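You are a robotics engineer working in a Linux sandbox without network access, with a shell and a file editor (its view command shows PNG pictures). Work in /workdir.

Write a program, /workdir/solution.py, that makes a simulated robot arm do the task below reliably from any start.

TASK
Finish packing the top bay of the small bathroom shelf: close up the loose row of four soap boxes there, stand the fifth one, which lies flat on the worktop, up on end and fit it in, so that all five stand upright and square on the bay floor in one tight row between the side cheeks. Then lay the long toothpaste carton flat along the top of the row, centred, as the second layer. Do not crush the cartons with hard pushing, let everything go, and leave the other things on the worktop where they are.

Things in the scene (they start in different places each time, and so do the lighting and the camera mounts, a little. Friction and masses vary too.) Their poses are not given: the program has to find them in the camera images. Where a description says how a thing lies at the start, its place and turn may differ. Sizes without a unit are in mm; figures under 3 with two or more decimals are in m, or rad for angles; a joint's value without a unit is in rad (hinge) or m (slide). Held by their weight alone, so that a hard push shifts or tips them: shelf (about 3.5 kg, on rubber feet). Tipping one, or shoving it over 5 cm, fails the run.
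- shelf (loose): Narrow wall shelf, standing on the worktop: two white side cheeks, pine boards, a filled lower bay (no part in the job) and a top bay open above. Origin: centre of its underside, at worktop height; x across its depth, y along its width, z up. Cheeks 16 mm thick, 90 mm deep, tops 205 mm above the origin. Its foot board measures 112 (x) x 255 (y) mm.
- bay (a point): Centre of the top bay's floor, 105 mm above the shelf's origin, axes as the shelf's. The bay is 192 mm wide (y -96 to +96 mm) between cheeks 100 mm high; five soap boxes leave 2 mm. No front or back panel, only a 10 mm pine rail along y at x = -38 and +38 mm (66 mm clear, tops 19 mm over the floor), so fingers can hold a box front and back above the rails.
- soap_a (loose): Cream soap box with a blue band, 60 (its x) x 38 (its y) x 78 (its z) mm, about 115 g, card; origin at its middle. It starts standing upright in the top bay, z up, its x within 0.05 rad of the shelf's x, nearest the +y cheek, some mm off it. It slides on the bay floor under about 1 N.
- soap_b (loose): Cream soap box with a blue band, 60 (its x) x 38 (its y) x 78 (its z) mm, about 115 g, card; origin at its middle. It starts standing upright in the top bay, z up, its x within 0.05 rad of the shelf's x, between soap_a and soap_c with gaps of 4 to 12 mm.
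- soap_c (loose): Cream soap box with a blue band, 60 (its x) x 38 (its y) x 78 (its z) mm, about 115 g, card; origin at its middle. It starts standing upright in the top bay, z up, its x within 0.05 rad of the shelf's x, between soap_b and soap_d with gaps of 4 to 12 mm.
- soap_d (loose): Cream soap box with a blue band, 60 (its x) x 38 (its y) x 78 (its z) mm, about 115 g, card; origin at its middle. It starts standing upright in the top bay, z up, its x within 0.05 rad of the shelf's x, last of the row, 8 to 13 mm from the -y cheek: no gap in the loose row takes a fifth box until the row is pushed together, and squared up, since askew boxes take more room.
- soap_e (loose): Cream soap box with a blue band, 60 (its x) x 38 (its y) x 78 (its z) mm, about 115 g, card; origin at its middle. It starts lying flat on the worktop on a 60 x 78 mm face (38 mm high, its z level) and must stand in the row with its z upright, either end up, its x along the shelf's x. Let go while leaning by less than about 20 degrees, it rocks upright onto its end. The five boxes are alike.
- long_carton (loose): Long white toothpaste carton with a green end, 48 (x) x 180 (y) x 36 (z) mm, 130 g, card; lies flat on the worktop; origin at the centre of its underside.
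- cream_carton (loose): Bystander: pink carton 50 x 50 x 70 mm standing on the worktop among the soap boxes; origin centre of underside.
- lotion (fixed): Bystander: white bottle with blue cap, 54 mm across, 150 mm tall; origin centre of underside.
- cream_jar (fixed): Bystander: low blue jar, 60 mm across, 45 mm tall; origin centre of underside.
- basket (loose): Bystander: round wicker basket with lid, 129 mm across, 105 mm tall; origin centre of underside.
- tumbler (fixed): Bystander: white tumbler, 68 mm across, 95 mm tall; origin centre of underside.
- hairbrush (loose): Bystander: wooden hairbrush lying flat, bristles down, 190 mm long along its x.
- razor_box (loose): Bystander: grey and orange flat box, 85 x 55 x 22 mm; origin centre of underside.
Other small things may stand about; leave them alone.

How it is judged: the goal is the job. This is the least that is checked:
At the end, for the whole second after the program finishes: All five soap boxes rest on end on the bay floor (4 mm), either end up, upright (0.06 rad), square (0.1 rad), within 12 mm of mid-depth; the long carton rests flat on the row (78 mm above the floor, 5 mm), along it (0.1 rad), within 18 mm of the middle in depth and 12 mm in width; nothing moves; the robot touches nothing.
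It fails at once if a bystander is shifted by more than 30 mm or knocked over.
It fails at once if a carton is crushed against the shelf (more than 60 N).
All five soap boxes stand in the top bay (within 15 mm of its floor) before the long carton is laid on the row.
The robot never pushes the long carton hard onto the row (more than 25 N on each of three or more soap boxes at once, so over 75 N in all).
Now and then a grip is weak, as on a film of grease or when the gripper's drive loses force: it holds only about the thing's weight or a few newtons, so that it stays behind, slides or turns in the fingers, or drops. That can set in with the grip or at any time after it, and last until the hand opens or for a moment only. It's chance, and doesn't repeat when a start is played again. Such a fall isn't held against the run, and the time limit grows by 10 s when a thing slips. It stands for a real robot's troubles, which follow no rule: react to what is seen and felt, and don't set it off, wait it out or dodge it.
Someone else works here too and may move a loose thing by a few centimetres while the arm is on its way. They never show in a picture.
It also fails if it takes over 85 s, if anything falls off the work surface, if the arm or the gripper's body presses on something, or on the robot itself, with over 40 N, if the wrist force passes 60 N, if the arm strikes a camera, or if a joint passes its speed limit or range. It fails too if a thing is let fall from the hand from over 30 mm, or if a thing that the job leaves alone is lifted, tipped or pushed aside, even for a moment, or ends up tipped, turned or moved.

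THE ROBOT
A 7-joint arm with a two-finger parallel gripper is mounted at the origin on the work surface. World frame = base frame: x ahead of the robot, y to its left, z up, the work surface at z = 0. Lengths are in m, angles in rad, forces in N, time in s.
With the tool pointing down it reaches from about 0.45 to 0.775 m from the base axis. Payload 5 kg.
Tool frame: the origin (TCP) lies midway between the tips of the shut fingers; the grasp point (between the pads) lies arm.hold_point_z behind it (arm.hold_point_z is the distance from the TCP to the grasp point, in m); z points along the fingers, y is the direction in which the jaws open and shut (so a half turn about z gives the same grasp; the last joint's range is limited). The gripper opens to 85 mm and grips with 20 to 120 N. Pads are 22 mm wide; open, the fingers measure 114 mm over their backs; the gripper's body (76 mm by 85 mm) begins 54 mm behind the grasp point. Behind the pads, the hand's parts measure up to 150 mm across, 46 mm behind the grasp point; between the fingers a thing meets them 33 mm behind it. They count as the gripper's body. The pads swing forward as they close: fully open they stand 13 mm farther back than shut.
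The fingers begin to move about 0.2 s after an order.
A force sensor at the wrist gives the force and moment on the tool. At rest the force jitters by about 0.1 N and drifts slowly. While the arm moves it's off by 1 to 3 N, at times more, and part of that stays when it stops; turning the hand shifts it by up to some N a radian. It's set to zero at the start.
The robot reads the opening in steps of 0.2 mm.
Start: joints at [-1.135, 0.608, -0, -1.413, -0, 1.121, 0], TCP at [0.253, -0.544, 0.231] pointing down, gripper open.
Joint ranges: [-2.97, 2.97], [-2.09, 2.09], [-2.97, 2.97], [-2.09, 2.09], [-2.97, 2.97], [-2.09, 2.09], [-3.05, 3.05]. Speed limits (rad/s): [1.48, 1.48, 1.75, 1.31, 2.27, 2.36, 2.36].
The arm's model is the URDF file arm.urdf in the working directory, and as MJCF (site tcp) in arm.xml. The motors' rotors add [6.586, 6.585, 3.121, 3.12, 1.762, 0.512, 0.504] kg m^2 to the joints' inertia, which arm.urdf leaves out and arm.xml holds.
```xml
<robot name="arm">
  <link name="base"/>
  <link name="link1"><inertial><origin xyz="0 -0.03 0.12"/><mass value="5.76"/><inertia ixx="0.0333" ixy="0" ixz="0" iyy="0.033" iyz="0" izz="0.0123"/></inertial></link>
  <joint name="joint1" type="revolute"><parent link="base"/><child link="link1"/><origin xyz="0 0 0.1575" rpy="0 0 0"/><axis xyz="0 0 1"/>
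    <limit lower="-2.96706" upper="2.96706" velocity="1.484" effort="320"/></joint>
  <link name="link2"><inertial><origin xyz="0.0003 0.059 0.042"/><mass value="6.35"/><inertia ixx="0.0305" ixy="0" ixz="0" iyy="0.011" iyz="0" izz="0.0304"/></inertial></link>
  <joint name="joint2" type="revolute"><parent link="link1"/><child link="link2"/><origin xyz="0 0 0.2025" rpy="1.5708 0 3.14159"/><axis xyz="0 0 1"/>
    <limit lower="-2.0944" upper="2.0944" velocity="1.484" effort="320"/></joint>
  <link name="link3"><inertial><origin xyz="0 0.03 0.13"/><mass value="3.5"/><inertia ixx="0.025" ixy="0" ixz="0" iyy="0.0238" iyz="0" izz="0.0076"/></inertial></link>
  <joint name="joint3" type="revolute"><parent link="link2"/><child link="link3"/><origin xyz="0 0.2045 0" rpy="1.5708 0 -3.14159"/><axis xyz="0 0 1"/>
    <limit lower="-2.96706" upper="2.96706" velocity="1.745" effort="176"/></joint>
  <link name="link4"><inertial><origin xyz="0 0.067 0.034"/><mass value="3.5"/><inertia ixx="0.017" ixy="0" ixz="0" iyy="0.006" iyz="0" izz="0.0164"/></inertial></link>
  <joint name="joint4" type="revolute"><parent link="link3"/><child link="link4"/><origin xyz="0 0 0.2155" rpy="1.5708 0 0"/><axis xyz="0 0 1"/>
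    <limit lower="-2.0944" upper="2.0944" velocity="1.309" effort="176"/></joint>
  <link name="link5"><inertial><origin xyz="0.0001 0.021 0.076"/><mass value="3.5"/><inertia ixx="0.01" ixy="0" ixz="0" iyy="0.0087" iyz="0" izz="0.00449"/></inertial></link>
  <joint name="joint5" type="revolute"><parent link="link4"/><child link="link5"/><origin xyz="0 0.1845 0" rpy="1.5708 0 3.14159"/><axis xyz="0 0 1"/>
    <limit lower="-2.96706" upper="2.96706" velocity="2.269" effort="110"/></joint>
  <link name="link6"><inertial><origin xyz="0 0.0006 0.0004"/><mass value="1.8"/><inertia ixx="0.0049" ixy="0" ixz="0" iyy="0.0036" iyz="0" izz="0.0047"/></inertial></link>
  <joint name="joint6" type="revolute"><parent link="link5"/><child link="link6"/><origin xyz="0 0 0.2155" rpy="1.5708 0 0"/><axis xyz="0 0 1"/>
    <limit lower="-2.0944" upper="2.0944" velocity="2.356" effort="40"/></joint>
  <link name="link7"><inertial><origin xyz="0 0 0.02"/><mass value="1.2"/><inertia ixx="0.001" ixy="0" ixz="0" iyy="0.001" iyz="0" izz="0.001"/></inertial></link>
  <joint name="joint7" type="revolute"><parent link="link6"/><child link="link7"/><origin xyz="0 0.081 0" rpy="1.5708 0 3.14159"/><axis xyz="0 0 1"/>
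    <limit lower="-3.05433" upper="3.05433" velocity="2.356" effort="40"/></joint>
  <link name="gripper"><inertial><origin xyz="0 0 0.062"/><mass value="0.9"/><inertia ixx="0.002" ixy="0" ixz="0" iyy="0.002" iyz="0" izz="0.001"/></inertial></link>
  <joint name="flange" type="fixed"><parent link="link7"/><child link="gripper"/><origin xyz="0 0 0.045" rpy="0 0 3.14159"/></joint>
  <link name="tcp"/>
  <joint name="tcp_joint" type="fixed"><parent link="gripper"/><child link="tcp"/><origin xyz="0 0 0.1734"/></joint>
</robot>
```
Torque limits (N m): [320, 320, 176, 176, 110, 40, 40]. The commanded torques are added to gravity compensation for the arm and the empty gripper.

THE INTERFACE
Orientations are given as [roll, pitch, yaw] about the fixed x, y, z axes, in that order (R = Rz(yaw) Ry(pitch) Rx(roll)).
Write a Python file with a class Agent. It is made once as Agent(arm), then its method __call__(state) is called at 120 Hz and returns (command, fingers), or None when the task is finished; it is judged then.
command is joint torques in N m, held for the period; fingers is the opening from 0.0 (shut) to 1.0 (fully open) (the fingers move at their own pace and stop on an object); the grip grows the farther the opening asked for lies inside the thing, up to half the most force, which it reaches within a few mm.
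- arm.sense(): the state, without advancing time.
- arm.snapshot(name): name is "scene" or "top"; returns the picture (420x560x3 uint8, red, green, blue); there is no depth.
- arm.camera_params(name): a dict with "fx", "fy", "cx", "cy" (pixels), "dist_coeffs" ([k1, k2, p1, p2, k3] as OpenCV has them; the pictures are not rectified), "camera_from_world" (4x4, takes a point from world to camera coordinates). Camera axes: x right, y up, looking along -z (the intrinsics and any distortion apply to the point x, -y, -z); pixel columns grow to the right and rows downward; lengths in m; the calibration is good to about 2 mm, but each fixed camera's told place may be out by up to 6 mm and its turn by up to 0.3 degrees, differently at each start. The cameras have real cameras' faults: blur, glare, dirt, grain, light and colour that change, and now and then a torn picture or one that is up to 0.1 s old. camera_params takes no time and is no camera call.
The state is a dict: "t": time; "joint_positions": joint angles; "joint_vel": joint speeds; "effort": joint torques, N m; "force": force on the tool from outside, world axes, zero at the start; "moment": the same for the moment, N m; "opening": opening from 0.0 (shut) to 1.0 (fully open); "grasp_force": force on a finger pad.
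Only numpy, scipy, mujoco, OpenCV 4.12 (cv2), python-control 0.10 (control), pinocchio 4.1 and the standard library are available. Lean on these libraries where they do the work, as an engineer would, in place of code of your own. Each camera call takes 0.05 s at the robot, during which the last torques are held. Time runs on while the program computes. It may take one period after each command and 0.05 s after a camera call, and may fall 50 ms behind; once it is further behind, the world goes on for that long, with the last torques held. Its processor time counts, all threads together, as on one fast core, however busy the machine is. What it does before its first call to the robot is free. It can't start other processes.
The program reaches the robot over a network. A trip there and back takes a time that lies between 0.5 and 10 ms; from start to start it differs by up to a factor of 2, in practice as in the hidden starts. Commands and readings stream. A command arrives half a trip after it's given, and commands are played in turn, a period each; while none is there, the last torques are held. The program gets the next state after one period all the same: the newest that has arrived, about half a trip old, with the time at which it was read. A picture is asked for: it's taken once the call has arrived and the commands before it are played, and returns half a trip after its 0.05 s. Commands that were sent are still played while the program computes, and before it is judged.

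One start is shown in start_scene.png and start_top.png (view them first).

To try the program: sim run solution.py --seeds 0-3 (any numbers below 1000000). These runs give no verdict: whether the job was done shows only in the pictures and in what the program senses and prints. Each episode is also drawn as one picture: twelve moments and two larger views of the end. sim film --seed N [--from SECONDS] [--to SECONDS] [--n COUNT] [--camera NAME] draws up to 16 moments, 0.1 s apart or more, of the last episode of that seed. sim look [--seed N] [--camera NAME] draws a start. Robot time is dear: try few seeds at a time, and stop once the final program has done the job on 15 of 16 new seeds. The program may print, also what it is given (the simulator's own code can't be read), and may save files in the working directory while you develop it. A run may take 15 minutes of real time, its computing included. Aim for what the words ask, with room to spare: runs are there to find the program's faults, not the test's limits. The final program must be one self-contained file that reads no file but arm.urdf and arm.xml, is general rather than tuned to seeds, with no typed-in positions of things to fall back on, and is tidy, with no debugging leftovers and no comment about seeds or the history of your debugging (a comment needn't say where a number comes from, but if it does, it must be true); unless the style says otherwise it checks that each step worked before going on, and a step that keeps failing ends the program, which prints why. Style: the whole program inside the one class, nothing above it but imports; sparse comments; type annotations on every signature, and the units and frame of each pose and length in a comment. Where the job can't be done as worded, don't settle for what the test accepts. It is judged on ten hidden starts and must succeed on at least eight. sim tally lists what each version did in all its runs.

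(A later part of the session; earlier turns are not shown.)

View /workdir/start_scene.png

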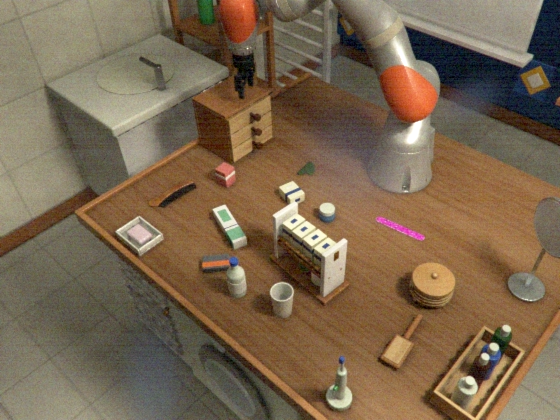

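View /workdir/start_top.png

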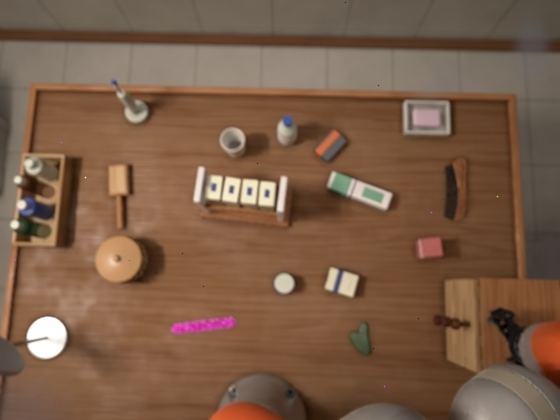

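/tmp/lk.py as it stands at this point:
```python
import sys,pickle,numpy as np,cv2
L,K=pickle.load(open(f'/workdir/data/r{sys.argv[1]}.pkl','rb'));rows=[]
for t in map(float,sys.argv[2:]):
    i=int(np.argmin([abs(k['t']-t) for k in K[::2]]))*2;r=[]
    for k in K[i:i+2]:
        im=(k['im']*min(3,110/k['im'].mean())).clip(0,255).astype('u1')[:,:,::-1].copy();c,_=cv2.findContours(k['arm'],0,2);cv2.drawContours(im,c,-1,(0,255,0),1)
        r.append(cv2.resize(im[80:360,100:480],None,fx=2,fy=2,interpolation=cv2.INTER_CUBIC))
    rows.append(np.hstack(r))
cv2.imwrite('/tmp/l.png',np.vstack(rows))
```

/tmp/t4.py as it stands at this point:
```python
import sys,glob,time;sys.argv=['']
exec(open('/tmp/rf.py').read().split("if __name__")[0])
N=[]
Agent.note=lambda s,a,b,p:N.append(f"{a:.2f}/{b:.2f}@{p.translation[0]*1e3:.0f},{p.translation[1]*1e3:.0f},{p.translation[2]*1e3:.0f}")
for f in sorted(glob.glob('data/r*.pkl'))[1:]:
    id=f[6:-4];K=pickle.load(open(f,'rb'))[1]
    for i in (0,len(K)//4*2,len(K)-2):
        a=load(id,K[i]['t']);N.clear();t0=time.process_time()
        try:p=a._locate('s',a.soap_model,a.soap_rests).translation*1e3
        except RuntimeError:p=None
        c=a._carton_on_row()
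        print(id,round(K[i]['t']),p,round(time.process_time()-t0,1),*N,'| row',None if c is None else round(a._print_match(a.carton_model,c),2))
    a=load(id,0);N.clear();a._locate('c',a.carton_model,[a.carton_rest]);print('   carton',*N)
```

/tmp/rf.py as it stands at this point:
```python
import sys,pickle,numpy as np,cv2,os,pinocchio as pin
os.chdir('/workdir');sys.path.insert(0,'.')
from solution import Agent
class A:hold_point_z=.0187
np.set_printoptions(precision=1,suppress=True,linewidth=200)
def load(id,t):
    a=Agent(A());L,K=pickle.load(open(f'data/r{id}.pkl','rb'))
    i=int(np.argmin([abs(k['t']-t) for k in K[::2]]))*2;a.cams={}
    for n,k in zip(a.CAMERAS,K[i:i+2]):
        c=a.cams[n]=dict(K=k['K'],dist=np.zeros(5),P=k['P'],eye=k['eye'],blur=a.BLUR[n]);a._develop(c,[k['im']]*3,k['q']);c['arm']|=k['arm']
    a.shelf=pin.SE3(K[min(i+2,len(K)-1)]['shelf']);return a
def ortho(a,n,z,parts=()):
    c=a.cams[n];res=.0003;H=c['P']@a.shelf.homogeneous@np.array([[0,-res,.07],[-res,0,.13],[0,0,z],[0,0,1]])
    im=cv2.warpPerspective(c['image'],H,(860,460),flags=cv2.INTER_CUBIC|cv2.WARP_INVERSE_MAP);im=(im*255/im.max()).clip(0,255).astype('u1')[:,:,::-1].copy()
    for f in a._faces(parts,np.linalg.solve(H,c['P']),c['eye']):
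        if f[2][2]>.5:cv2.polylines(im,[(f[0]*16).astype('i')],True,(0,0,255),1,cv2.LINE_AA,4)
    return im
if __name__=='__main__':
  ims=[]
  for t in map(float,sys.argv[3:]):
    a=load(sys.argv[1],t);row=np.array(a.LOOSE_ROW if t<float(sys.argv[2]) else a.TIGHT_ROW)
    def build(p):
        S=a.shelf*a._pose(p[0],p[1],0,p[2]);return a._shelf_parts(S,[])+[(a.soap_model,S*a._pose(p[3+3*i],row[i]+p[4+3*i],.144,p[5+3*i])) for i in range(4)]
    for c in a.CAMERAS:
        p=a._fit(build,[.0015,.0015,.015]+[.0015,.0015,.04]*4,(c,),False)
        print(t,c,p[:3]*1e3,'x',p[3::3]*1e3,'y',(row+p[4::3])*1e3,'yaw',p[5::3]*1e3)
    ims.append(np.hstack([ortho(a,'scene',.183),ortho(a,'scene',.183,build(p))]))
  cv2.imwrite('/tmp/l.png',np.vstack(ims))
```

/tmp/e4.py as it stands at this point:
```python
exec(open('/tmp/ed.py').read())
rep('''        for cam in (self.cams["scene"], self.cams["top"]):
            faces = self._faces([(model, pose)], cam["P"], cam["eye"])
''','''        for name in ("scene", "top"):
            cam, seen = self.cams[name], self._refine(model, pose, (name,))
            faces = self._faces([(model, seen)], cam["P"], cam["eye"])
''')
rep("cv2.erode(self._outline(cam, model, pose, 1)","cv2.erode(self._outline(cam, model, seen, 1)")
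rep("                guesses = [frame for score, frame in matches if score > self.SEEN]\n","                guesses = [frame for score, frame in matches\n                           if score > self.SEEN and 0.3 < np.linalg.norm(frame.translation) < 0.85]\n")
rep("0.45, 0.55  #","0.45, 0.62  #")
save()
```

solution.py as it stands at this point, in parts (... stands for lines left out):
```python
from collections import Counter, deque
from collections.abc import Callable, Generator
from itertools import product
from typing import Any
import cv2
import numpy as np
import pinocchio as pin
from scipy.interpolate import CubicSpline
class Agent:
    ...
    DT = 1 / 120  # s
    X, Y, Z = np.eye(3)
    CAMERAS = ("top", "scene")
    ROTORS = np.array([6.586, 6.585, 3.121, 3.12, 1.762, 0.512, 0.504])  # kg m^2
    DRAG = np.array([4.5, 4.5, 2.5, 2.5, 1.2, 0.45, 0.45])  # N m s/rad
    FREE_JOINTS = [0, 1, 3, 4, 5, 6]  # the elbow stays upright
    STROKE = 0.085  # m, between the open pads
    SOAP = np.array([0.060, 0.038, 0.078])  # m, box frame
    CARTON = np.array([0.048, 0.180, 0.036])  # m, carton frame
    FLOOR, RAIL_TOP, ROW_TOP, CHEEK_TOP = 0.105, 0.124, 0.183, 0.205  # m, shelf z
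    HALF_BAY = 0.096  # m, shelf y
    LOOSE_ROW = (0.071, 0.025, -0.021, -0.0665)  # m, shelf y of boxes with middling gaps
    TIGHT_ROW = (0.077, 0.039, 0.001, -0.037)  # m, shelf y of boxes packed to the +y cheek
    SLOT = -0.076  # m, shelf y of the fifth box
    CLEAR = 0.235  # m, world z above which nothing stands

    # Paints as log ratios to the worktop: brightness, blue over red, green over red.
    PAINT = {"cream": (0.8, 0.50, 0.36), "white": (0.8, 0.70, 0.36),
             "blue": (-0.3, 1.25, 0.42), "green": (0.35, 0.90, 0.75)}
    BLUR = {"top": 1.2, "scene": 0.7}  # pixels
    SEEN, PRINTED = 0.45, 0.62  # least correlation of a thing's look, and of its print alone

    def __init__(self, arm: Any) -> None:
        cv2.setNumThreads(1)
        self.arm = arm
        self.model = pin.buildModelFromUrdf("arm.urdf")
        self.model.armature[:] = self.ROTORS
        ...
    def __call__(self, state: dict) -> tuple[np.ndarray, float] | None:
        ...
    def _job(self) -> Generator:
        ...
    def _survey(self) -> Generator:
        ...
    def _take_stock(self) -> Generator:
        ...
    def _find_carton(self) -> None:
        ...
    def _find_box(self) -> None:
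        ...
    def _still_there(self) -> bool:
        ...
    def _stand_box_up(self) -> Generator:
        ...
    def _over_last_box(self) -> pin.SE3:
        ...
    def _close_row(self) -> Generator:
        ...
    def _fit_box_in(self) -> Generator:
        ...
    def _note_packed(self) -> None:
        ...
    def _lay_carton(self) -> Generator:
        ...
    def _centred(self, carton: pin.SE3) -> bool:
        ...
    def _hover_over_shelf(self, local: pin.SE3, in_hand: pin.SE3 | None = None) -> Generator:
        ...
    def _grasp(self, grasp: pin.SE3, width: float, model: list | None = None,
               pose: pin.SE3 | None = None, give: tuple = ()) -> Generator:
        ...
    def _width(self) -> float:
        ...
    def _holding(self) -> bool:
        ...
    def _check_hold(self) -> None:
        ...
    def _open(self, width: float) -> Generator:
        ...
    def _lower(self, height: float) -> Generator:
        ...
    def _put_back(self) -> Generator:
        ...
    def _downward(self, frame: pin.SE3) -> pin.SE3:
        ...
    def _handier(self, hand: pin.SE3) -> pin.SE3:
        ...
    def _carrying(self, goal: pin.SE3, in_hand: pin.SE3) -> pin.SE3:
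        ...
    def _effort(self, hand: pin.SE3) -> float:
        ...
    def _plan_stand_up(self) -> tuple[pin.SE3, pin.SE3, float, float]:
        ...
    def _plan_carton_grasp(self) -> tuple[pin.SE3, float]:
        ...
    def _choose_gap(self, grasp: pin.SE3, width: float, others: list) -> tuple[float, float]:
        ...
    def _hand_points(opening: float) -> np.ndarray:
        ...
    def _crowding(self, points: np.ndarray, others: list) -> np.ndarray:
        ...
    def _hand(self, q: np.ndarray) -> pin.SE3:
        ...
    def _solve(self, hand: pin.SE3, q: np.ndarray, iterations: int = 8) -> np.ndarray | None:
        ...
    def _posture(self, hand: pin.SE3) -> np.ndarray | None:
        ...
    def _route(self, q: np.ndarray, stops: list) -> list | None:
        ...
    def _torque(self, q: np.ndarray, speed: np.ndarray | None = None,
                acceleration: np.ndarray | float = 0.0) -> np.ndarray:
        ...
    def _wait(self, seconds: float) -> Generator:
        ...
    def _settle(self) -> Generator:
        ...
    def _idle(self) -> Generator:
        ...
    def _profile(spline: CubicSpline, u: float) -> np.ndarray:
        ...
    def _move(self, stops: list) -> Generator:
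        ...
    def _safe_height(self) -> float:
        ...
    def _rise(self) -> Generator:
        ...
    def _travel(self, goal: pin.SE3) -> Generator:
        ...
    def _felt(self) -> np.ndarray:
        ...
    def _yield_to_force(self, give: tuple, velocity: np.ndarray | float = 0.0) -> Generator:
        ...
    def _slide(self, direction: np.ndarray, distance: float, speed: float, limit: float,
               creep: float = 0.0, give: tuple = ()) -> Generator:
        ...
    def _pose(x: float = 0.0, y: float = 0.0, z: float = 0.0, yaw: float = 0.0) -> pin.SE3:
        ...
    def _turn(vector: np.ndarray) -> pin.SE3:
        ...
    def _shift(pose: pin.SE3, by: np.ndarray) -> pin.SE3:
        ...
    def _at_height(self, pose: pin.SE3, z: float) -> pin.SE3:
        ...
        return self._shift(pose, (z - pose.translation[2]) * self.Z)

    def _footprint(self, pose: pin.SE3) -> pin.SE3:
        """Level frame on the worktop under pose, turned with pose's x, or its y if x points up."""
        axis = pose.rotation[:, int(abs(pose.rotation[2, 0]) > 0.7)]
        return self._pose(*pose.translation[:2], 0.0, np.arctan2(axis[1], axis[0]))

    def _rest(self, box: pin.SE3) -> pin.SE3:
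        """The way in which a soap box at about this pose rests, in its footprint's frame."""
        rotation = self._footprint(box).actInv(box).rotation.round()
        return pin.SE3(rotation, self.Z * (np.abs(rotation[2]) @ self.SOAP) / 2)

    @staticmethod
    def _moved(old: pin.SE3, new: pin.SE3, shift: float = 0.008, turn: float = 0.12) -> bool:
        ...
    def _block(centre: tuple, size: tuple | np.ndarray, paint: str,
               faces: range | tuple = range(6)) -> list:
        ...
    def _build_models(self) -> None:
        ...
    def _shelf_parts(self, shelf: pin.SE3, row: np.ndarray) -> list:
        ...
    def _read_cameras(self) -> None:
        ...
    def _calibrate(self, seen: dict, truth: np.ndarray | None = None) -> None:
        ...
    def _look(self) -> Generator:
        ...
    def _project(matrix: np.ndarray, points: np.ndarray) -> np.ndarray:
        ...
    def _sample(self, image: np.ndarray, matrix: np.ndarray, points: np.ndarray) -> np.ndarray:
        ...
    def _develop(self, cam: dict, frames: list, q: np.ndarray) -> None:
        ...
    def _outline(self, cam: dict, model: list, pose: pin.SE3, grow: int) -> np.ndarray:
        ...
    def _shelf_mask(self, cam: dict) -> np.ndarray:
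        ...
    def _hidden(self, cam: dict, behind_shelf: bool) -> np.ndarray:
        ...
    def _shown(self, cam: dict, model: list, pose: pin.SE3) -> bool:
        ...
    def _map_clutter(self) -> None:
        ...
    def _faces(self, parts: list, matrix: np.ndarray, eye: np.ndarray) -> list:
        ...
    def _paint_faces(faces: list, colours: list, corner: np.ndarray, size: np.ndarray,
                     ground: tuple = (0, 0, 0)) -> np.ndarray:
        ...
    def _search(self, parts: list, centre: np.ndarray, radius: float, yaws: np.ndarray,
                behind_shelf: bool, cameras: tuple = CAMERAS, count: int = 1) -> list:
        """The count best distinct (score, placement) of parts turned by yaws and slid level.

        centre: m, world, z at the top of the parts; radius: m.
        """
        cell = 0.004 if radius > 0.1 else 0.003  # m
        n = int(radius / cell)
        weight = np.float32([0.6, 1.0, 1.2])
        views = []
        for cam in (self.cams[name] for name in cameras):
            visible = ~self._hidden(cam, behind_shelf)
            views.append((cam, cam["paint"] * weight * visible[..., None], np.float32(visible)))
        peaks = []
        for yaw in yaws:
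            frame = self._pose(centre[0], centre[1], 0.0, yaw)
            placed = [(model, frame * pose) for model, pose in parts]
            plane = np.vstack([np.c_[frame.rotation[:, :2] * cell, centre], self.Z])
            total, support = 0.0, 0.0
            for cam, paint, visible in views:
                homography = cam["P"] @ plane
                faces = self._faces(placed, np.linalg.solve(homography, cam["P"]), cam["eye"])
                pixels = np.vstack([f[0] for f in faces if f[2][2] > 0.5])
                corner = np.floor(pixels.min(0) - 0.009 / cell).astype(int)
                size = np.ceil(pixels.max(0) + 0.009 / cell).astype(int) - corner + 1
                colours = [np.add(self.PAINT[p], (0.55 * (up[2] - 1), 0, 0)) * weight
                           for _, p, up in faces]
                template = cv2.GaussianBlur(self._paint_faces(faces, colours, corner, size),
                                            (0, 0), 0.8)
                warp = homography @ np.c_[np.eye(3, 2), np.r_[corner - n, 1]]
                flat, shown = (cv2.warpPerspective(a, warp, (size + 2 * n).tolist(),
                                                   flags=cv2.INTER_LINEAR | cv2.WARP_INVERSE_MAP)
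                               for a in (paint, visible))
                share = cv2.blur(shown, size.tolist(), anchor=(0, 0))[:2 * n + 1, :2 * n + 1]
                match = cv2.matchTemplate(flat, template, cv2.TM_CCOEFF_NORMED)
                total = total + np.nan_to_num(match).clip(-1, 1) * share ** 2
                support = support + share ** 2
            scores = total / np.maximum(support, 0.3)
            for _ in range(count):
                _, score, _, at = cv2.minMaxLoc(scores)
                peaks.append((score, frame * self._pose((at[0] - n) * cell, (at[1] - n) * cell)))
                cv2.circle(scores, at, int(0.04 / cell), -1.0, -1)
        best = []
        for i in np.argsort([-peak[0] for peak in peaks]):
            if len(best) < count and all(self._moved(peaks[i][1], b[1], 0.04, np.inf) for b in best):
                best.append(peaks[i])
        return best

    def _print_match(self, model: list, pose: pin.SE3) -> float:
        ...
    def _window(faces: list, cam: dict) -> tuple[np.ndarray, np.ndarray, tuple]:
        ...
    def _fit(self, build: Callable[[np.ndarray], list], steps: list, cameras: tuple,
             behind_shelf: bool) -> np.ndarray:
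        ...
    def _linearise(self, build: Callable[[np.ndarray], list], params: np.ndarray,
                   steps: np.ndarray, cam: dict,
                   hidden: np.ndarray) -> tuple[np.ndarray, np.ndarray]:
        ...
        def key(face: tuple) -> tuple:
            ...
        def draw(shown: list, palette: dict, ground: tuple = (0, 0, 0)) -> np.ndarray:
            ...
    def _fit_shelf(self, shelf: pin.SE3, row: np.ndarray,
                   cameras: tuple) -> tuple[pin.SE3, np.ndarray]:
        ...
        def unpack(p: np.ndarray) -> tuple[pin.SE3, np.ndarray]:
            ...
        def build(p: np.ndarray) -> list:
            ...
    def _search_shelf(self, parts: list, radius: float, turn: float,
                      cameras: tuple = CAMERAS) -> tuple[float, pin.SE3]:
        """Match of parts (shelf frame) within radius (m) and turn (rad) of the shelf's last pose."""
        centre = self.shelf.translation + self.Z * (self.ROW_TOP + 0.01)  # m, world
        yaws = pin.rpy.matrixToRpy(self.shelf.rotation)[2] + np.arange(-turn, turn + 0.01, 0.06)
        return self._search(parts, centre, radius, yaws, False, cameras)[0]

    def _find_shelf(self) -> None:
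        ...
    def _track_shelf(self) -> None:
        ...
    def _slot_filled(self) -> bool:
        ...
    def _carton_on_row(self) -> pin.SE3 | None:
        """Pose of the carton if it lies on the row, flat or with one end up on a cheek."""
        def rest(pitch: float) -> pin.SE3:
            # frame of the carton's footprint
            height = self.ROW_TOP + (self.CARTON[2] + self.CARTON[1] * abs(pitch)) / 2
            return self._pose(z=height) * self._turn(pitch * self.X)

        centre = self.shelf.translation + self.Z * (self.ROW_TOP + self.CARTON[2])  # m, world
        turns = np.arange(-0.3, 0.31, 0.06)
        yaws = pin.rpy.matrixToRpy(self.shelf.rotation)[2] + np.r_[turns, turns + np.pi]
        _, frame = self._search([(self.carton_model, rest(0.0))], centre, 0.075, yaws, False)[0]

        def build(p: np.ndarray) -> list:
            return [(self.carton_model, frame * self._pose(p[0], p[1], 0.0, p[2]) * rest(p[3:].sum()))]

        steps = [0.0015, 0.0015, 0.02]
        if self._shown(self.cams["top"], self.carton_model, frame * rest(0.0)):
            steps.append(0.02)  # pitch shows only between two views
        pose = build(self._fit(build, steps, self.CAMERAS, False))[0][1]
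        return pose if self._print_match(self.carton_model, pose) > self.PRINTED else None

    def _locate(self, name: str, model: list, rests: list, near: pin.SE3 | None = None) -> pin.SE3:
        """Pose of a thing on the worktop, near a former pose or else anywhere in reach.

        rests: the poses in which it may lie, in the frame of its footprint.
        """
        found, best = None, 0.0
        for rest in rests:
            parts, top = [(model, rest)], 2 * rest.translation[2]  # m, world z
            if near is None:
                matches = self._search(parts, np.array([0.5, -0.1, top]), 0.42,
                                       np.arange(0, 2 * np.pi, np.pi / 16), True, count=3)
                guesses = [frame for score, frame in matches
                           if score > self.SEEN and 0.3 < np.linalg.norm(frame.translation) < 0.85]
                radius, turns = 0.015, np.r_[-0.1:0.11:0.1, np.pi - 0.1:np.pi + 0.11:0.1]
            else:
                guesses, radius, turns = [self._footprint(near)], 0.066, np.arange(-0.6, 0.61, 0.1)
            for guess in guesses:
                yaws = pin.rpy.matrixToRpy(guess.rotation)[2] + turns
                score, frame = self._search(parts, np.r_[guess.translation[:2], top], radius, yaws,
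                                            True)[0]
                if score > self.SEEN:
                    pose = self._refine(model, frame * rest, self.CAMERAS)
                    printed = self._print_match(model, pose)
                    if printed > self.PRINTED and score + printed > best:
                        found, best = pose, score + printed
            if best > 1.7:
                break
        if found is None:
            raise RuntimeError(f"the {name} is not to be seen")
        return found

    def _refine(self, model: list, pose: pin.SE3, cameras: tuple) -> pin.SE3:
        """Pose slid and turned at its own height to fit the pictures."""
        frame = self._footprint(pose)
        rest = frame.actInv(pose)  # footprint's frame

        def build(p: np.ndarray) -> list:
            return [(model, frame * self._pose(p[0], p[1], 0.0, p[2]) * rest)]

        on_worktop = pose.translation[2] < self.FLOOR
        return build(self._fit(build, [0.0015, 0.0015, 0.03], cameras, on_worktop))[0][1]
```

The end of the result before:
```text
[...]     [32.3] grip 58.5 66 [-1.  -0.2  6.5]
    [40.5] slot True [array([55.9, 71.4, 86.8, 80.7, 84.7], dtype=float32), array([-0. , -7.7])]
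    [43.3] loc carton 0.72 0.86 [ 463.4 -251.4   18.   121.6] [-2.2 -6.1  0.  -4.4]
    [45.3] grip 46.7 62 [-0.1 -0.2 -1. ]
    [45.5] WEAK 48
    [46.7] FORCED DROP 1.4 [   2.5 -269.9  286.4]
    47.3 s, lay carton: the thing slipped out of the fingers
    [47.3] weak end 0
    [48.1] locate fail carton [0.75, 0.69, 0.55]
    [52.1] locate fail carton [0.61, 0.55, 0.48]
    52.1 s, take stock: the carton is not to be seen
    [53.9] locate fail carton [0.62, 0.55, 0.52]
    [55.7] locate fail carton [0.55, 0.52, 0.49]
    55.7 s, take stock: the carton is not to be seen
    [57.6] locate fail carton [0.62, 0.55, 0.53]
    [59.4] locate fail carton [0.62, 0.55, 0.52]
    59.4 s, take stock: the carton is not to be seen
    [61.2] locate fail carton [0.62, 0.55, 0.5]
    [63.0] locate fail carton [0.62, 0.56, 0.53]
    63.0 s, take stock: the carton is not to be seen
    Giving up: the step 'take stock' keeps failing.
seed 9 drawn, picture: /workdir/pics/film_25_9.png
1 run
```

```bash
cd /workdir; python /tmp/lk.py 19103357 26.6; cp /tmp/l.png /tmp/a.png; python /tmp/lk.py 25035282 4.7; cp /tmp/l.png /tmp/b.png; python /tmp/lk.py 29421948 52.1; python -c "
import cv2,numpy as np
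cv2.imwrite('/tmp/l.png',np.vstack([cv2.imread(f'/tmp/{n}.png') for n in 'abl']))"
```

View /tmp/l.png

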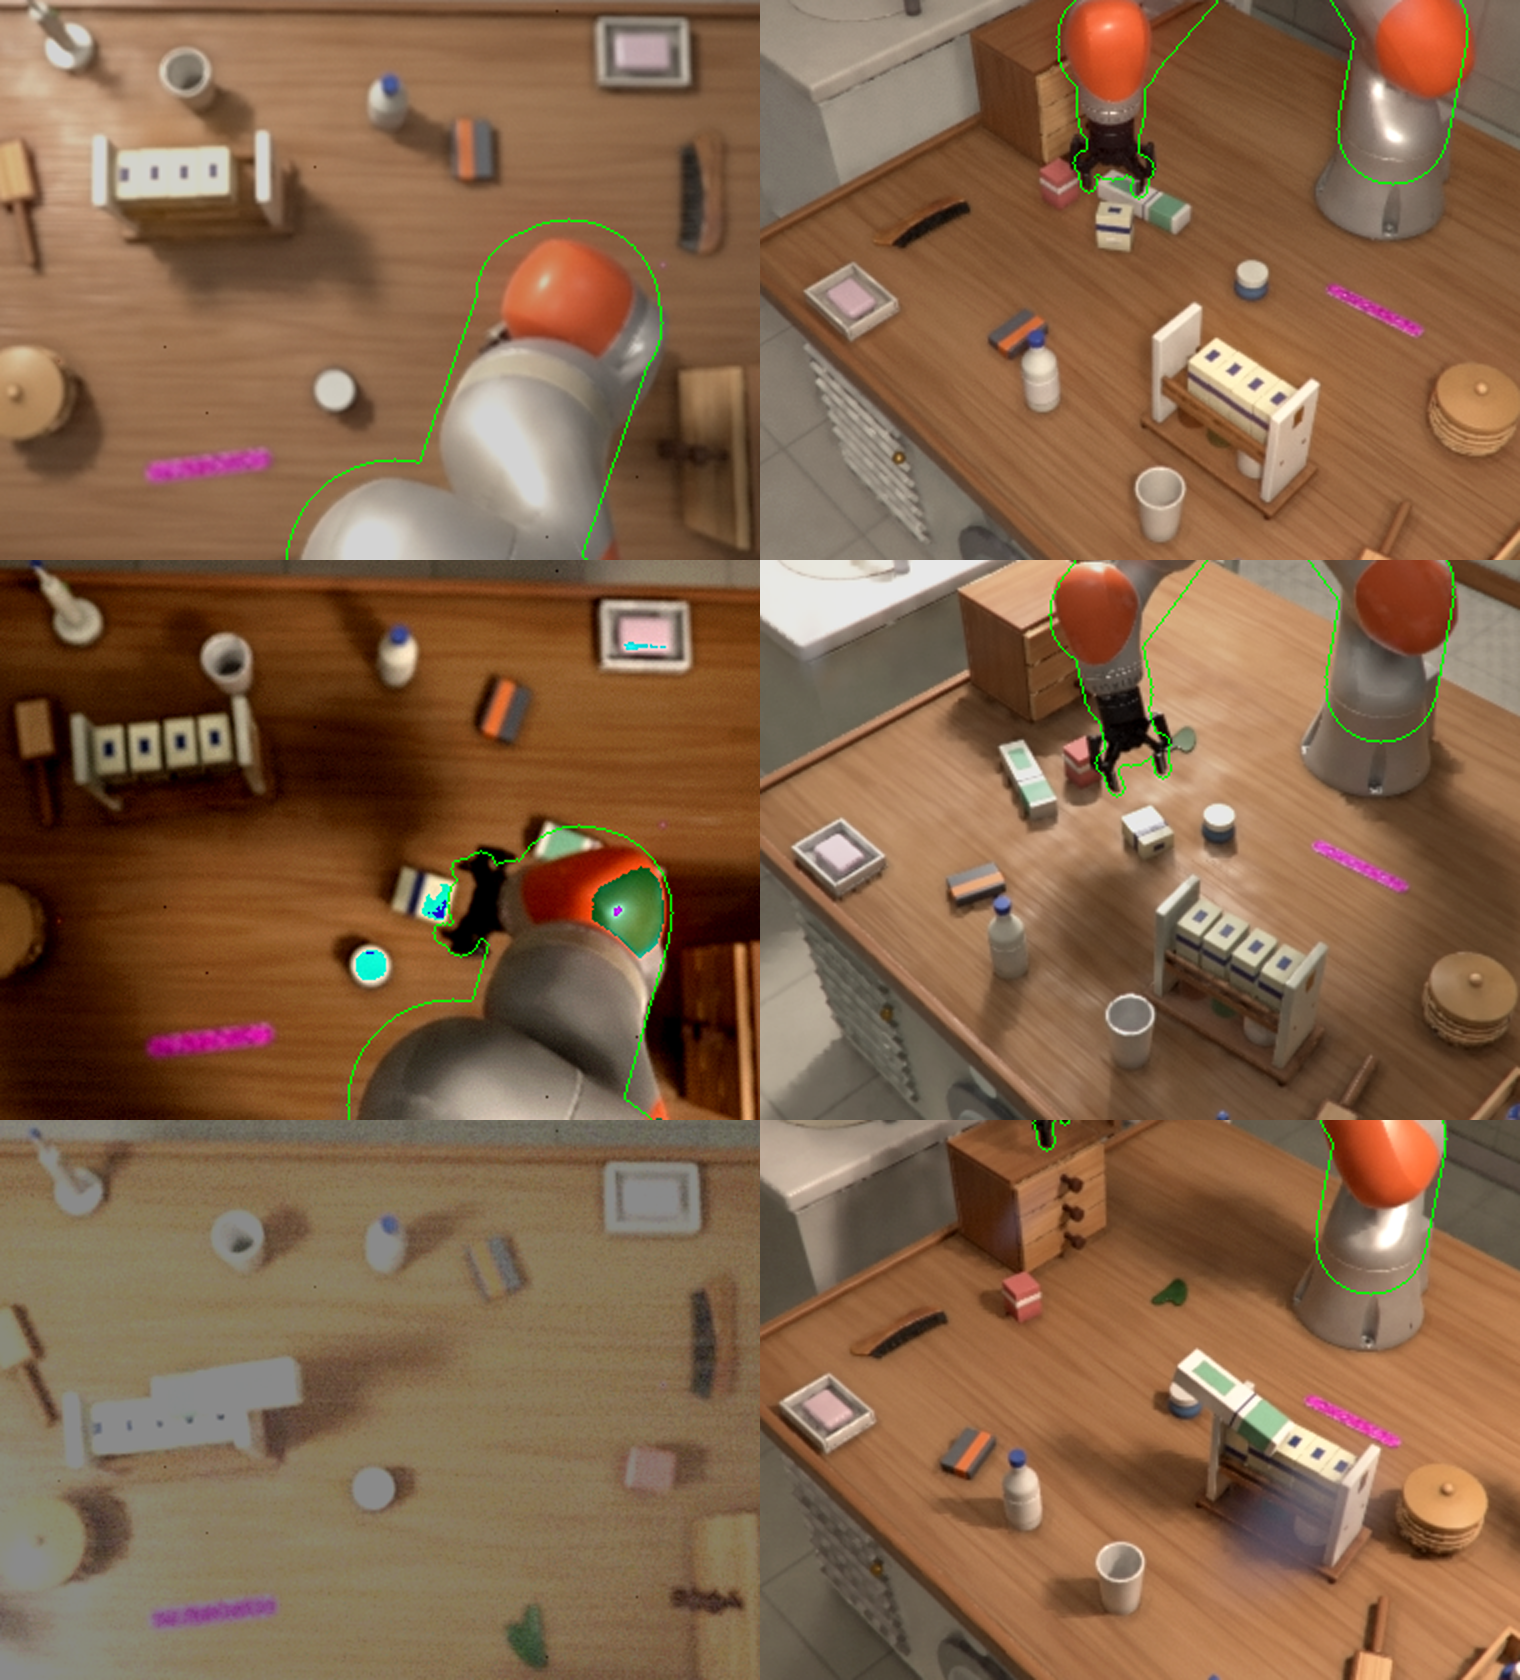

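```bash
cd /workdir; cat > /tmp/t5.py <<'E'
import sys,glob,time;sys.argv=['']
exec(open('/tmp/rf.py').read().split("if __name__")[0])
for id,t,c,r,yaw in (('19103357',26.6,(.437,-.259),2,2.19),('25035282',4.7,(.447,-.146),0,2.877),('25035282',15.5,(.457,-.132),0,2.877)):
    a=load(id,t);rest=a.soap_rests[r]
    for s,f in a._search([(a.soap_model,rest)],np.r_[c,2*rest.translation[2]],.066,yaw+np.arange(-.6,.61,.1),True,count=3):
        p=a._refine(a.soap_model,f*rest,a.CAMERAS);print(id,round(s,2),f.translation*1e3,p.translation*1e3,round(np.arctan2(p.rotation[1,0],p.rotation[0,0]),2),round(a._print_match(a.soap_model,p),2))
E
python /tmp/t5.py
```

```text
19103357 0.8 [ 391.9 -307.2    0. ] [ 382.6 -310.9   39. ] 2.13 0.16
19103357 0.73 [ 360.8 -220.6    0. ] [ 363.8 -219.1   39. ] 1.94 0.08
19103357 0.6 [ 474.  -223.8    0. ] [ 469.6 -222.    39. ] 2.29 0.16
25035282 0.73 [ 456.7 -133.1    0. ] [ 457.9 -131.6   19. ] 2.89 0.61
25035282 0.43 [ 436.7 -167.9    0. ] [ 447.1 -167.9   19. ] 2.88 -0.04
25035282 0.4 [ 387.3 -196.5    0. ] [ 381.3 -187.7   19. ] -3.1 -0.04
25035282 0.7 [ 453.1 -133.7    0. ] [ 457.8 -131.6   19. ] 2.88 0.57
25035282 0.37 [ 428.6 -168.1    0. ] [ 437.5 -168.7   19. ] 2.57 -0.1
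25035282 0.21 [ 393.4 -200.3    0. ] [ 395.3 -200.1   19. ] -3.09 0.02
```

```bash
cd /workdir; cat > /tmp/e6.py <<'E'
exec(open('/tmp/ed.py').read())
rep("pixels = np.vstack([f[0] for f in faces if f[2][2] > 0.5])","pixels = np.vstack([f[0] for f in faces if len(parts) == 1 or f[2][2] > 0.5])")
rep("0.009 / cell","0.008 / cell")
cut("        found, best = None, 0.0","    def _refine",'''        candidates = []
        for rest in rests:
            parts, top = [(model, rest)], 2 * rest.translation[2]  # m, world z
            if near is None:
                centre, radius, yaws = (0.5, -0.1), 0.42, np.arange(0, 2 * np.pi, np.pi / 16)
            else:
                centre, radius = near.translation[:2], 0.075
                yaws = self._yaw(near) + np.arange(-0.6, 0.61, 0.15)
            matches = self._search(parts, np.r_[centre, top], radius, yaws, True, count=3)
            guesses = [frame for score, frame in matches
                       if score > self.SEEN and 0.3 < np.linalg.norm(frame.translation) < 0.85]
            if near is not None and all(self._moved(near, g * rest) for g in guesses):
                guesses.append(self._footprint(near))
            turns = np.array([-0.08, 0.0, 0.08])
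            for guess in guesses:
                yaws = self._yaw(guess) + (np.r_[turns, turns + np.pi] if near is None else turns)
                score, frame = self._search(parts, np.r_[guess.translation[:2], top], 0.016, yaws,
                                            True)[0]
                candidates.append((score, frame * rest))
        return self._verify(name, model, candidates)

    def _verify(self, name: str, model: list, candidates: list) -> pin.SE3:
        """Of the candidates (score, pose), the refined pose whose look and print agree best."""
        found, best = None, 0.0
        for i in np.argsort([-candidate[0] for candidate in candidates]):
            score, pose = candidates[i]
            if score + 1.0 > max(best, self.SEEN + 1.0):
                printed = self._print_match(model, pose)
                self.note(score, printed, pose)
                if printed > self.PRINTED and score + printed > best:
                    found, best = pose, score + printed
        if found is None:
            raise RuntimeError(f"the {name} is not to be seen")
        return self._refine(model, found, self.CAMERAS)

''')
rep("    def _rest(self",'''    def _yaw(self, pose: pin.SE3) -> float:
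        return pin.rpy.matrixToRpy(self._footprint(pose).rotation)[2]  # rad, world

    def _rest(self''')
rep("pin.rpy.matrixToRpy(self.shelf.rotation)[2]","self._yaw(self.shelf)")
rep("0.45, 0.62  #","0.42, 0.48  #")
save()
E
python /tmp/e6.py; cat > /tmp/t6.py <<'E'
import sys,glob,time;sys.argv=['']
exec(open('/tmp/rf.py').read().split("if __name__")[0])
from multiprocessing import Pool
N=[]
Agent.note=lambda s,a,b,p:N.append((a,b,p.translation*1e3))
def run(f):
    id=f[6:-4];K=pickle.load(open(f,'rb'))[1];out=[id]
    for i in range(0,min(len(K),22),2):
        a=load(id,K[i]['t']);line=f"  {K[i]['t']:.0f}"
        for m,r in((a.soap_model,a.soap_rests),(a.carton_model,[a.carton_rest])):
            N.clear()
            try:p=a._locate('s',m,r)
            except RuntimeError:line+=' | None';continue
            N.sort(key=lambda n:-n[0]-n[1]);line+=f" | {p.translation*1e3} "+' '.join(f'{n[0]:.2f}/{n[1]:.2f}' for n in N[:2])
            if abs(p.translation[2]-.03)>.001:
              try:q=a._locate('s',m,[a._rest(p)] if m is a.soap_model else r,a._shift(p,np.array([.02,-.02,0])));line+=' BAD' if a._moved(p,q,.003) else ''
              except RuntimeError:line+=' MISS'
        out.append(line)
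    return '\n'.join(out)
with Pool(4) as P:print('\n'.join(P.map(run,sorted(glob.glob('data/r*.pkl')))))
E
OMP_NUM_THREADS=1 python /tmp/t6.py
```

```text
19103357
  0 | [ 509.4 -362.1   19. ] 0.89/0.93 | [ 337.2 -294.3   18. ] 0.91/0.93
  6 | [ 497.2 -339.4   19. ] 0.90/0.93 | [ 338.  -293.3   18. ] 0.94/0.93
  8 | [ 497.3 -339.5   19. ] 0.79/0.92 0.76/0.19 | [ 338.  -293.3   18. ] 0.94/0.92
  18 | [ 438.1 -262.1   39. ] 0.84/0.89 0.76/-0.11 | [ 337.1 -293.4   18. ] 0.79/0.70 0.51/-0.00
  19 | [ 437.4 -259.3   39. ] 0.85/0.89 0.77/-0.11 | [ 336.6 -290.4   18. ] 0.80/0.70
  24 | [ 437.2 -259.3   39. ] 0.84/0.90 0.76/-0.12 | [ 336.9 -290.3   18. ] 0.85/0.76
  27 | [ 435.7 -257.9   39. ] 0.73/0.61 0.65/0.61 BAD | [ 337.7 -290.6   18. ] 0.74/0.89
  28 | [ 434.8 -265.7   19. ] 0.64/0.60 0.73/0.41 | [ 337.4 -290.6   18. ] 0.90/0.93
  33 | [ 437.1 -259.    39. ] 0.80/0.91 0.74/-0.12 | [ 337.  -290.4   18. ] 0.90/0.91
  36 | [ 436.2 -258.2   39. ] 0.73/0.61 0.64/0.61 BAD | [ 337.7 -290.6   18. ] 0.74/0.89
  37 | [ 434.8 -265.7   19. ] 0.64/0.59 0.73/0.49 | [ 337.5 -290.6   18. ] 0.90/0.92
25035282
  0 | [ 443.8 -145.4   19. ] 0.76/0.63 0.55/0.28 | [ 508.2 -384.6   18. ] 0.88/0.90 BAD
  5 | [ 458.  -131.6   19. ] 0.71/0.61 0.63/0.31 | [ 512.2 -383.5   18. ] 0.80/0.63 0.62/0.10
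  6 | None | [ 512.  -384.1   18. ] 0.80/0.63 0.57/0.59
  10 | [ 457.1 -131.9   19. ] 0.77/0.64 0.69/0.17 | [ 512.1 -384.6   18. ] 0.90/0.90
  16 | [ 457.5 -131.6   19. ] 0.69/0.56 0.57/0.28 | [ 512.4 -383.9   18. ] 0.78/0.64 0.64/0.38
  17 | None | [ 512.1 -383.9   18. ] 0.79/0.62 0.57/0.60
  21 | [ 457.4 -132.    19. ] 0.78/0.64 0.65/0.23 | [ 512.1 -384.7   18. ] 0.89/0.90
  24 | [ 457.7 -131.6   19. ] 0.69/0.56 0.56/0.26 | [ 512.2 -384.    18. ] 0.78/0.64 0.64/0.36
  25 | None | [ 512.  -383.8   18. ] 0.79/0.62 0.57/0.59
  29 | [ 457.5 -132.    19. ] 0.78/0.63 0.64/0.21 | [ 512.  -384.6   18. ] 0.90/0.90
  32 | [ 457.6 -131.5   19. ] 0.68/0.56 0.57/0.27 | [ 512.3 -383.8   18. ] 0.78/0.65 0.64/0.37
29421948
  0 | [ 629.2 -290.1   19. ] 0.79/0.94 | [ 463.2 -244.    18. ] 0.85/0.89
  5 | [ 612.1 -302.2   19. ] 0.84/0.94 | [ 465.5 -245.4   18. ] 0.82/0.89
  6 | [ 612.1 -302.    19. ] 0.84/0.93 | [ 465.5 -245.5   18. ] 0.85/0.89
  16 | [ 574.2 -275.9   39. ] 0.83/0.90 0.77/-0.06 | [ 465.5 -245.5   18. ] 0.87/0.87
  17 | [ 572.3 -282.4   39. ] 0.83/0.91 0.77/-0.05 | [ 463.5 -252.    18. ] 0.86/0.88
  22 | [ 572.3 -282.3   39. ] 0.83/0.91 0.77/-0.07 | [ 463.3 -251.9   18. ] 0.86/0.86
  23 | [ 572.3 -282.3   39. ] 0.83/0.91 0.77/-0.06 | [ 463.3 -251.9   18. ] 0.87/0.86
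  24 | [ 572.2 -282.2   39. ] 0.83/0.91 0.77/-0.05 | [ 463.3 -251.9   18. ] 0.87/0.86
  28 | [ 572.3 -282.3   39. ] 0.83/0.91 0.77/-0.06 | [ 463.3 -251.8   18. ] 0.86/0.87
  30 | None | [ 463.6 -252.    18. ] 0.84/0.88
  35 | None | [ 463.5 -251.9   18. ] 0.88/0.88
56039505
  0 | [ 394.3 -145.4   19. ] 0.83/0.95 | [ 586.4 -305.5   18. ] 0.91/0.90
  4 | [ 395.2 -145.2   19. ] 0.85/0.94 | [ 587.6 -305.2   18. ] 0.92/0.89
  12 | [ 449.8 -226.6   39. ] 0.65/0.80 0.64/0.80 | [ 588.1 -305.3   18. ] 0.78/0.77 0.59/0.14
  13 | [ 450.2 -227.    39. ] 0.76/0.94 | [ 587.6 -305.    18. ] 0.80/0.90
  17 | [ 450.3 -227.    39. ] 0.89/0.94 | [ 587.6 -305.7   18. ] 0.92/0.87
  23 | [ 450.2 -227.    39. ] 0.89/0.94 | [ 587.6 -305.4   18. ] 0.92/0.88
  23 | [ 450.3 -227.1   39. ] 0.89/0.93 | [ 587.5 -305.3   18. ] 0.93/0.87
  26 | [ 450.3 -227.2   39. ] 0.88/0.94 | [ 587.4 -305.2   18. ] 0.92/0.87
  29 | [ 450.2 -227.2   39. ] 0.87/0.93 | [ 587.4 -305.2   18. ] 0.92/0.87
  30 | [ 450.2 -227.1   39. ] 0.89/0.94 | [ 587.6 -305.5   18. ] 0.93/0.86
  33 | [ 450.3 -227.1   39. ] 0.89/0.94 | [ 587.5 -305.5   18. ] 0.93/0.87
75255252
  0 | [ 397.  -195.1   19. ] 0.82/0.96 | [ 545.6 -233.3   18. ] 0.81/0.92
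  4 | [ 402.2 -196.4   19. ] 0.87/0.94 | [ 551.2 -234.4   18. ] 0.90/0.83
  15 | [ 404.1 -249.6   39. ] 0.91/0.92 0.83/-0.07 | [ 551.1 -235.2   18. ] 0.93/0.89
  16 | [ 402.  -256.2   39. ] 0.90/0.92 0.83/-0.07 | [ 549.3 -241.8   18. ] 0.93/0.89
  21 | [ 401.9 -256.1   39. ] 0.89/0.92 0.82/-0.07 | [ 549.4 -241.8   18. ] 0.93/0.90
  25 | [ 402.4 -256.3   39. ] 0.91/0.93 | [ 549.2 -241.4   18. ] 0.81/0.91
  31 | None | [ 549.5 -241.7   18. ] 0.93/0.87
  36 | None | [ 549.6 -241.8   18. ] 0.93/0.88
  39 | None | [ 549.6 -241.6   18. ] 0.82/0.84
  44 | None | None
  48 | None | None
75256813
  0 | [ 394.3 -145.4   19. ] 0.83/0.95 | [ 586.4 -305.5   18. ] 0.91/0.90
  4 | [ 395.1 -145.2   19. ] 0.86/0.95 | [ 587.6 -305.2   18. ] 0.92/0.89
  14 | [ 454.3 -224.1   39. ] 0.89/0.93 | [ 587.5 -305.7   18. ] 0.93/0.88
  15 | [ 455.3 -225.1   39. ] 0.89/0.93 | [ 588.5 -306.7   18. ] 0.93/0.88
  20 | [ 455.3 -225.1   39. ] 0.89/0.94 | [ 588.3 -306.5   18. ] 0.92/0.87
  22 | [ 455.4 -225.3   39. ] 0.91/0.94 | [ 588.5 -306.1   18. ] 0.90/0.90
  26 | None | [ 588.4 -306.6   18. ] 0.93/0.89
  32 | None | [ 588.5 -306.6   18. ] 0.93/0.88
  36 | None | [ 588.5 -306.    18. ] 0.85/0.89
  42 | None | None
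  46 | None | None
90829066
  0 | [ 603.4 -278.4   19. ] 0.80/0.91 | [ 471.2 -250.7   18. ] 0.79/0.88
  5 | [ 604.9 -278.4   19. ] 0.77/0.90 0.68/-0.37 | [ 472.  -251.7   18. ] 0.79/0.86
  14 | [ 541.4 -415.8   39. ] 0.77/0.87 0.68/0.38 | None
  15 | [ 544.5 -418.4   39. ] 0.77/0.88 0.68/0.36 | None
  20 | [ 544.5 -418.5   39. ] 0.77/0.88 0.66/0.31 | [ 475.  -253.6   18. ] 0.80/0.93
  23 | [ 544.5 -419.4   39. ] 0.75/0.89 0.64/0.30 | [ 475.3 -253.7   18. ] 0.86/0.88
  28 | None | [ 475.5 -253.7   18. ] 0.84/0.93
  34 | None | None
  37 | None | [ 475.1 -254.1   18. ] 0.78/0.85
  43 | None | None
  46 | None | None
90836111
  0 | [ 604.2 -210.    19. ] 0.85/0.95 | [ 410.9 -368.3   18. ] 0.86/0.85
  5 | [ 605.5 -204.8   19. ] 0.85/0.95 | None
  15 | [ 568.4 -144.1   39. ] 0.87/0.88 0.77/-0.09 | [ 414.1 -369.1   18. ] 0.89/0.83
  16 | [ 565.9 -144.9   39. ] 0.87/0.88 0.78/-0.09 | [ 411.7 -370.3   18. ] 0.89/0.85
  21 | [ 565.8 -144.9   39. ] 0.88/0.89 0.78/-0.09 | [ 411.7 -370.4   18. ] 0.88/0.82
  23 | [ 565.8 -145.2   39. ] 0.92/0.92 | [ 411.2 -370.    18. ] 0.85/0.94
  27 | None | [ 411.7 -370.3   18. ] 0.88/0.85
  33 | None | [ 411.7 -370.2   18. ] 0.88/0.84
  37 | None | [ 411.8 -370.9   18. ] 0.71/0.86
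  42 | None | None
  46 | None | None
90836625
  0 | [ 509.4 -362.1   19. ] 0.89/0.93 | [ 337.2 -294.3   18. ] 0.91/0.93
  6 | [ 497.1 -339.4   19. ] 0.90/0.93 | [ 338.  -293.3   18. ] 0.94/0.93
  8 | [ 497.3 -339.4   19. ] 0.79/0.92 0.71/0.29 | [ 338.1 -293.2   18. ] 0.94/0.93
  20 | [ 438.1 -262.1   39. ] 0.84/0.89 0.76/-0.11 | [ 337.1 -293.4   18. ] 0.79/0.70 0.52/-0.00
  21 | [ 437.5 -259.1   39. ] 0.85/0.89 0.77/-0.11 | [ 336.8 -290.4   18. ] 0.79/0.71 0.51/-0.01
  26 | [ 437.3 -259.1   39. ] 0.84/0.90 0.76/-0.11 | [ 337.  -290.3   18. ] 0.86/0.76
  27 | [ 437.3 -259.    39. ] 0.84/0.90 0.76/-0.11 | [ 337.  -290.3   18. ] 0.86/0.76
  30 | [ 437.3 -259.1   39. ] 0.84/0.91 0.76/-0.12 | [ 337.1 -290.3   18. ] 0.85/0.76
  34 | [ 437.4 -259.1   39. ] 0.84/0.90 0.76/-0.12 | [ 337.1 -290.3   18. ] 0.85/0.76
  34 | [ 437.3 -259.2   39. ] 0.84/0.91 0.76/-0.12 | [ 337.1 -290.3   18. ] 0.85/0.76
  35 | [ 437.3 -259.2   39. ] 0.84/0.90 0.76/-0.12 | [ 337.1 -290.3   18. ] 0.85/0.77
90838041
  0 | [ 441.9 -205.4   19. ] 0.82/0.94 | [ 548.  -429.5   18. ] 0.85/0.91 BAD
  6 | [ 460.4 -217.3   19. ] 0.81/0.94 | [ 547.  -427.6   18. ] 0.93/0.92
  7 | [ 460.4 -217.4   19. ] 0.77/0.94 0.74/0.15 | [ 547.1 -427.6   18. ] 0.93/0.92
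  18 | [ 520.3 -214.4   39. ] 0.86/0.92 0.80/-0.07 | [ 547.1 -427.5   18. ] 0.92/0.92
  19 | [ 520.6 -216.7   39. ] 0.85/0.92 0.80/-0.07 | [ 547.4 -430.1   18. ] 0.92/0.92
  23 | [ 520.5 -216.7   39. ] 0.86/0.92 0.80/-0.07 | [ 547.6 -430.1   18. ] 0.92/0.92
  26 | [ 520.1 -216.7   39. ] 0.87/0.92 | [ 547.1 -429.7   18. ] 0.83/0.88
  30 | None | [ 547.4 -430.2   18. ] 0.92/0.92
  36 | None | [ 547.4 -430.2   18. ] 0.92/0.93
  42 | None | [ 547.1 -431.    18. ] 0.82/0.90
  50 | None | None
96906880
  0 | [ 436.5 -250.6   19. ] 0.88/0.91 BAD | [ 543.5 -313.8   18. ] 0.90/0.91
  5 | [ 432.8 -249.1   19. ] 0.87/0.89 | [ 541.7 -312.9   18. ] 0.91/0.88
  14 | [ 435.4 -252.    39. ] 0.76/0.90 0.68/0.21 | [ 541.2 -313.6   18. ] 0.88/0.89
  15 | [ 434.  -250.3   39. ] 0.78/0.88 0.68/0.18 | [ 539.8 -311.9   18. ] 0.87/0.88
  20 | [ 434.1 -250.2   39. ] 0.84/0.88 0.75/-0.11 | [ 539.8 -311.9   18. ] 0.87/0.88
  23 | [ 434.5 -250.1   39. ] 0.82/0.85 0.67/-0.07 | [ 539.8 -312.2   18. ] 0.86/0.84
  28 | None | [ 540.  -311.9   18. ] 0.88/0.88
  33 | None | [ 540.  -311.9   18. ] 0.88/0.88
  36 | None | [ 540.  -311.8   18. ] 0.75/0.85
  41 | None | None
  44 | None | None
96961284
  0 | [ 436.5 -339.2   19. ] 0.82/0.93 | [ 664.1 -222.4   18. ] 0.89/0.93
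  5 | [ 435.3 -336.    19. ] 0.87/0.93 | [ 667.7 -220.6   18. ] 0.93/0.93
  15 | [ 436.2 -334.5   39. ] 0.87/0.95 | [ 667.8 -220.6   18. ] 0.92/0.94
  16 | [ 435.8 -336.3   39. ] 0.86/0.95 | [ 667.5 -222.5   18. ] 0.92/0.94
  21 | [ 435.7 -336.3   39. ] 0.87/0.95 | [ 667.5 -222.4   18. ] 0.92/0.94
  24 | [ 435.7 -336.3   39. ] 0.89/0.95 | [ 667.8 -222.8   18. ] 0.93/0.93
  29 | None | [ 667.8 -222.8   18. ] 0.92/0.94
  35 | None | [ 668.  -222.7   18. ] 0.92/0.94
  39 | None | [ 668.  -222.5   18. ] 0.87/0.88
  45 | None | None
  48 | None | None
```

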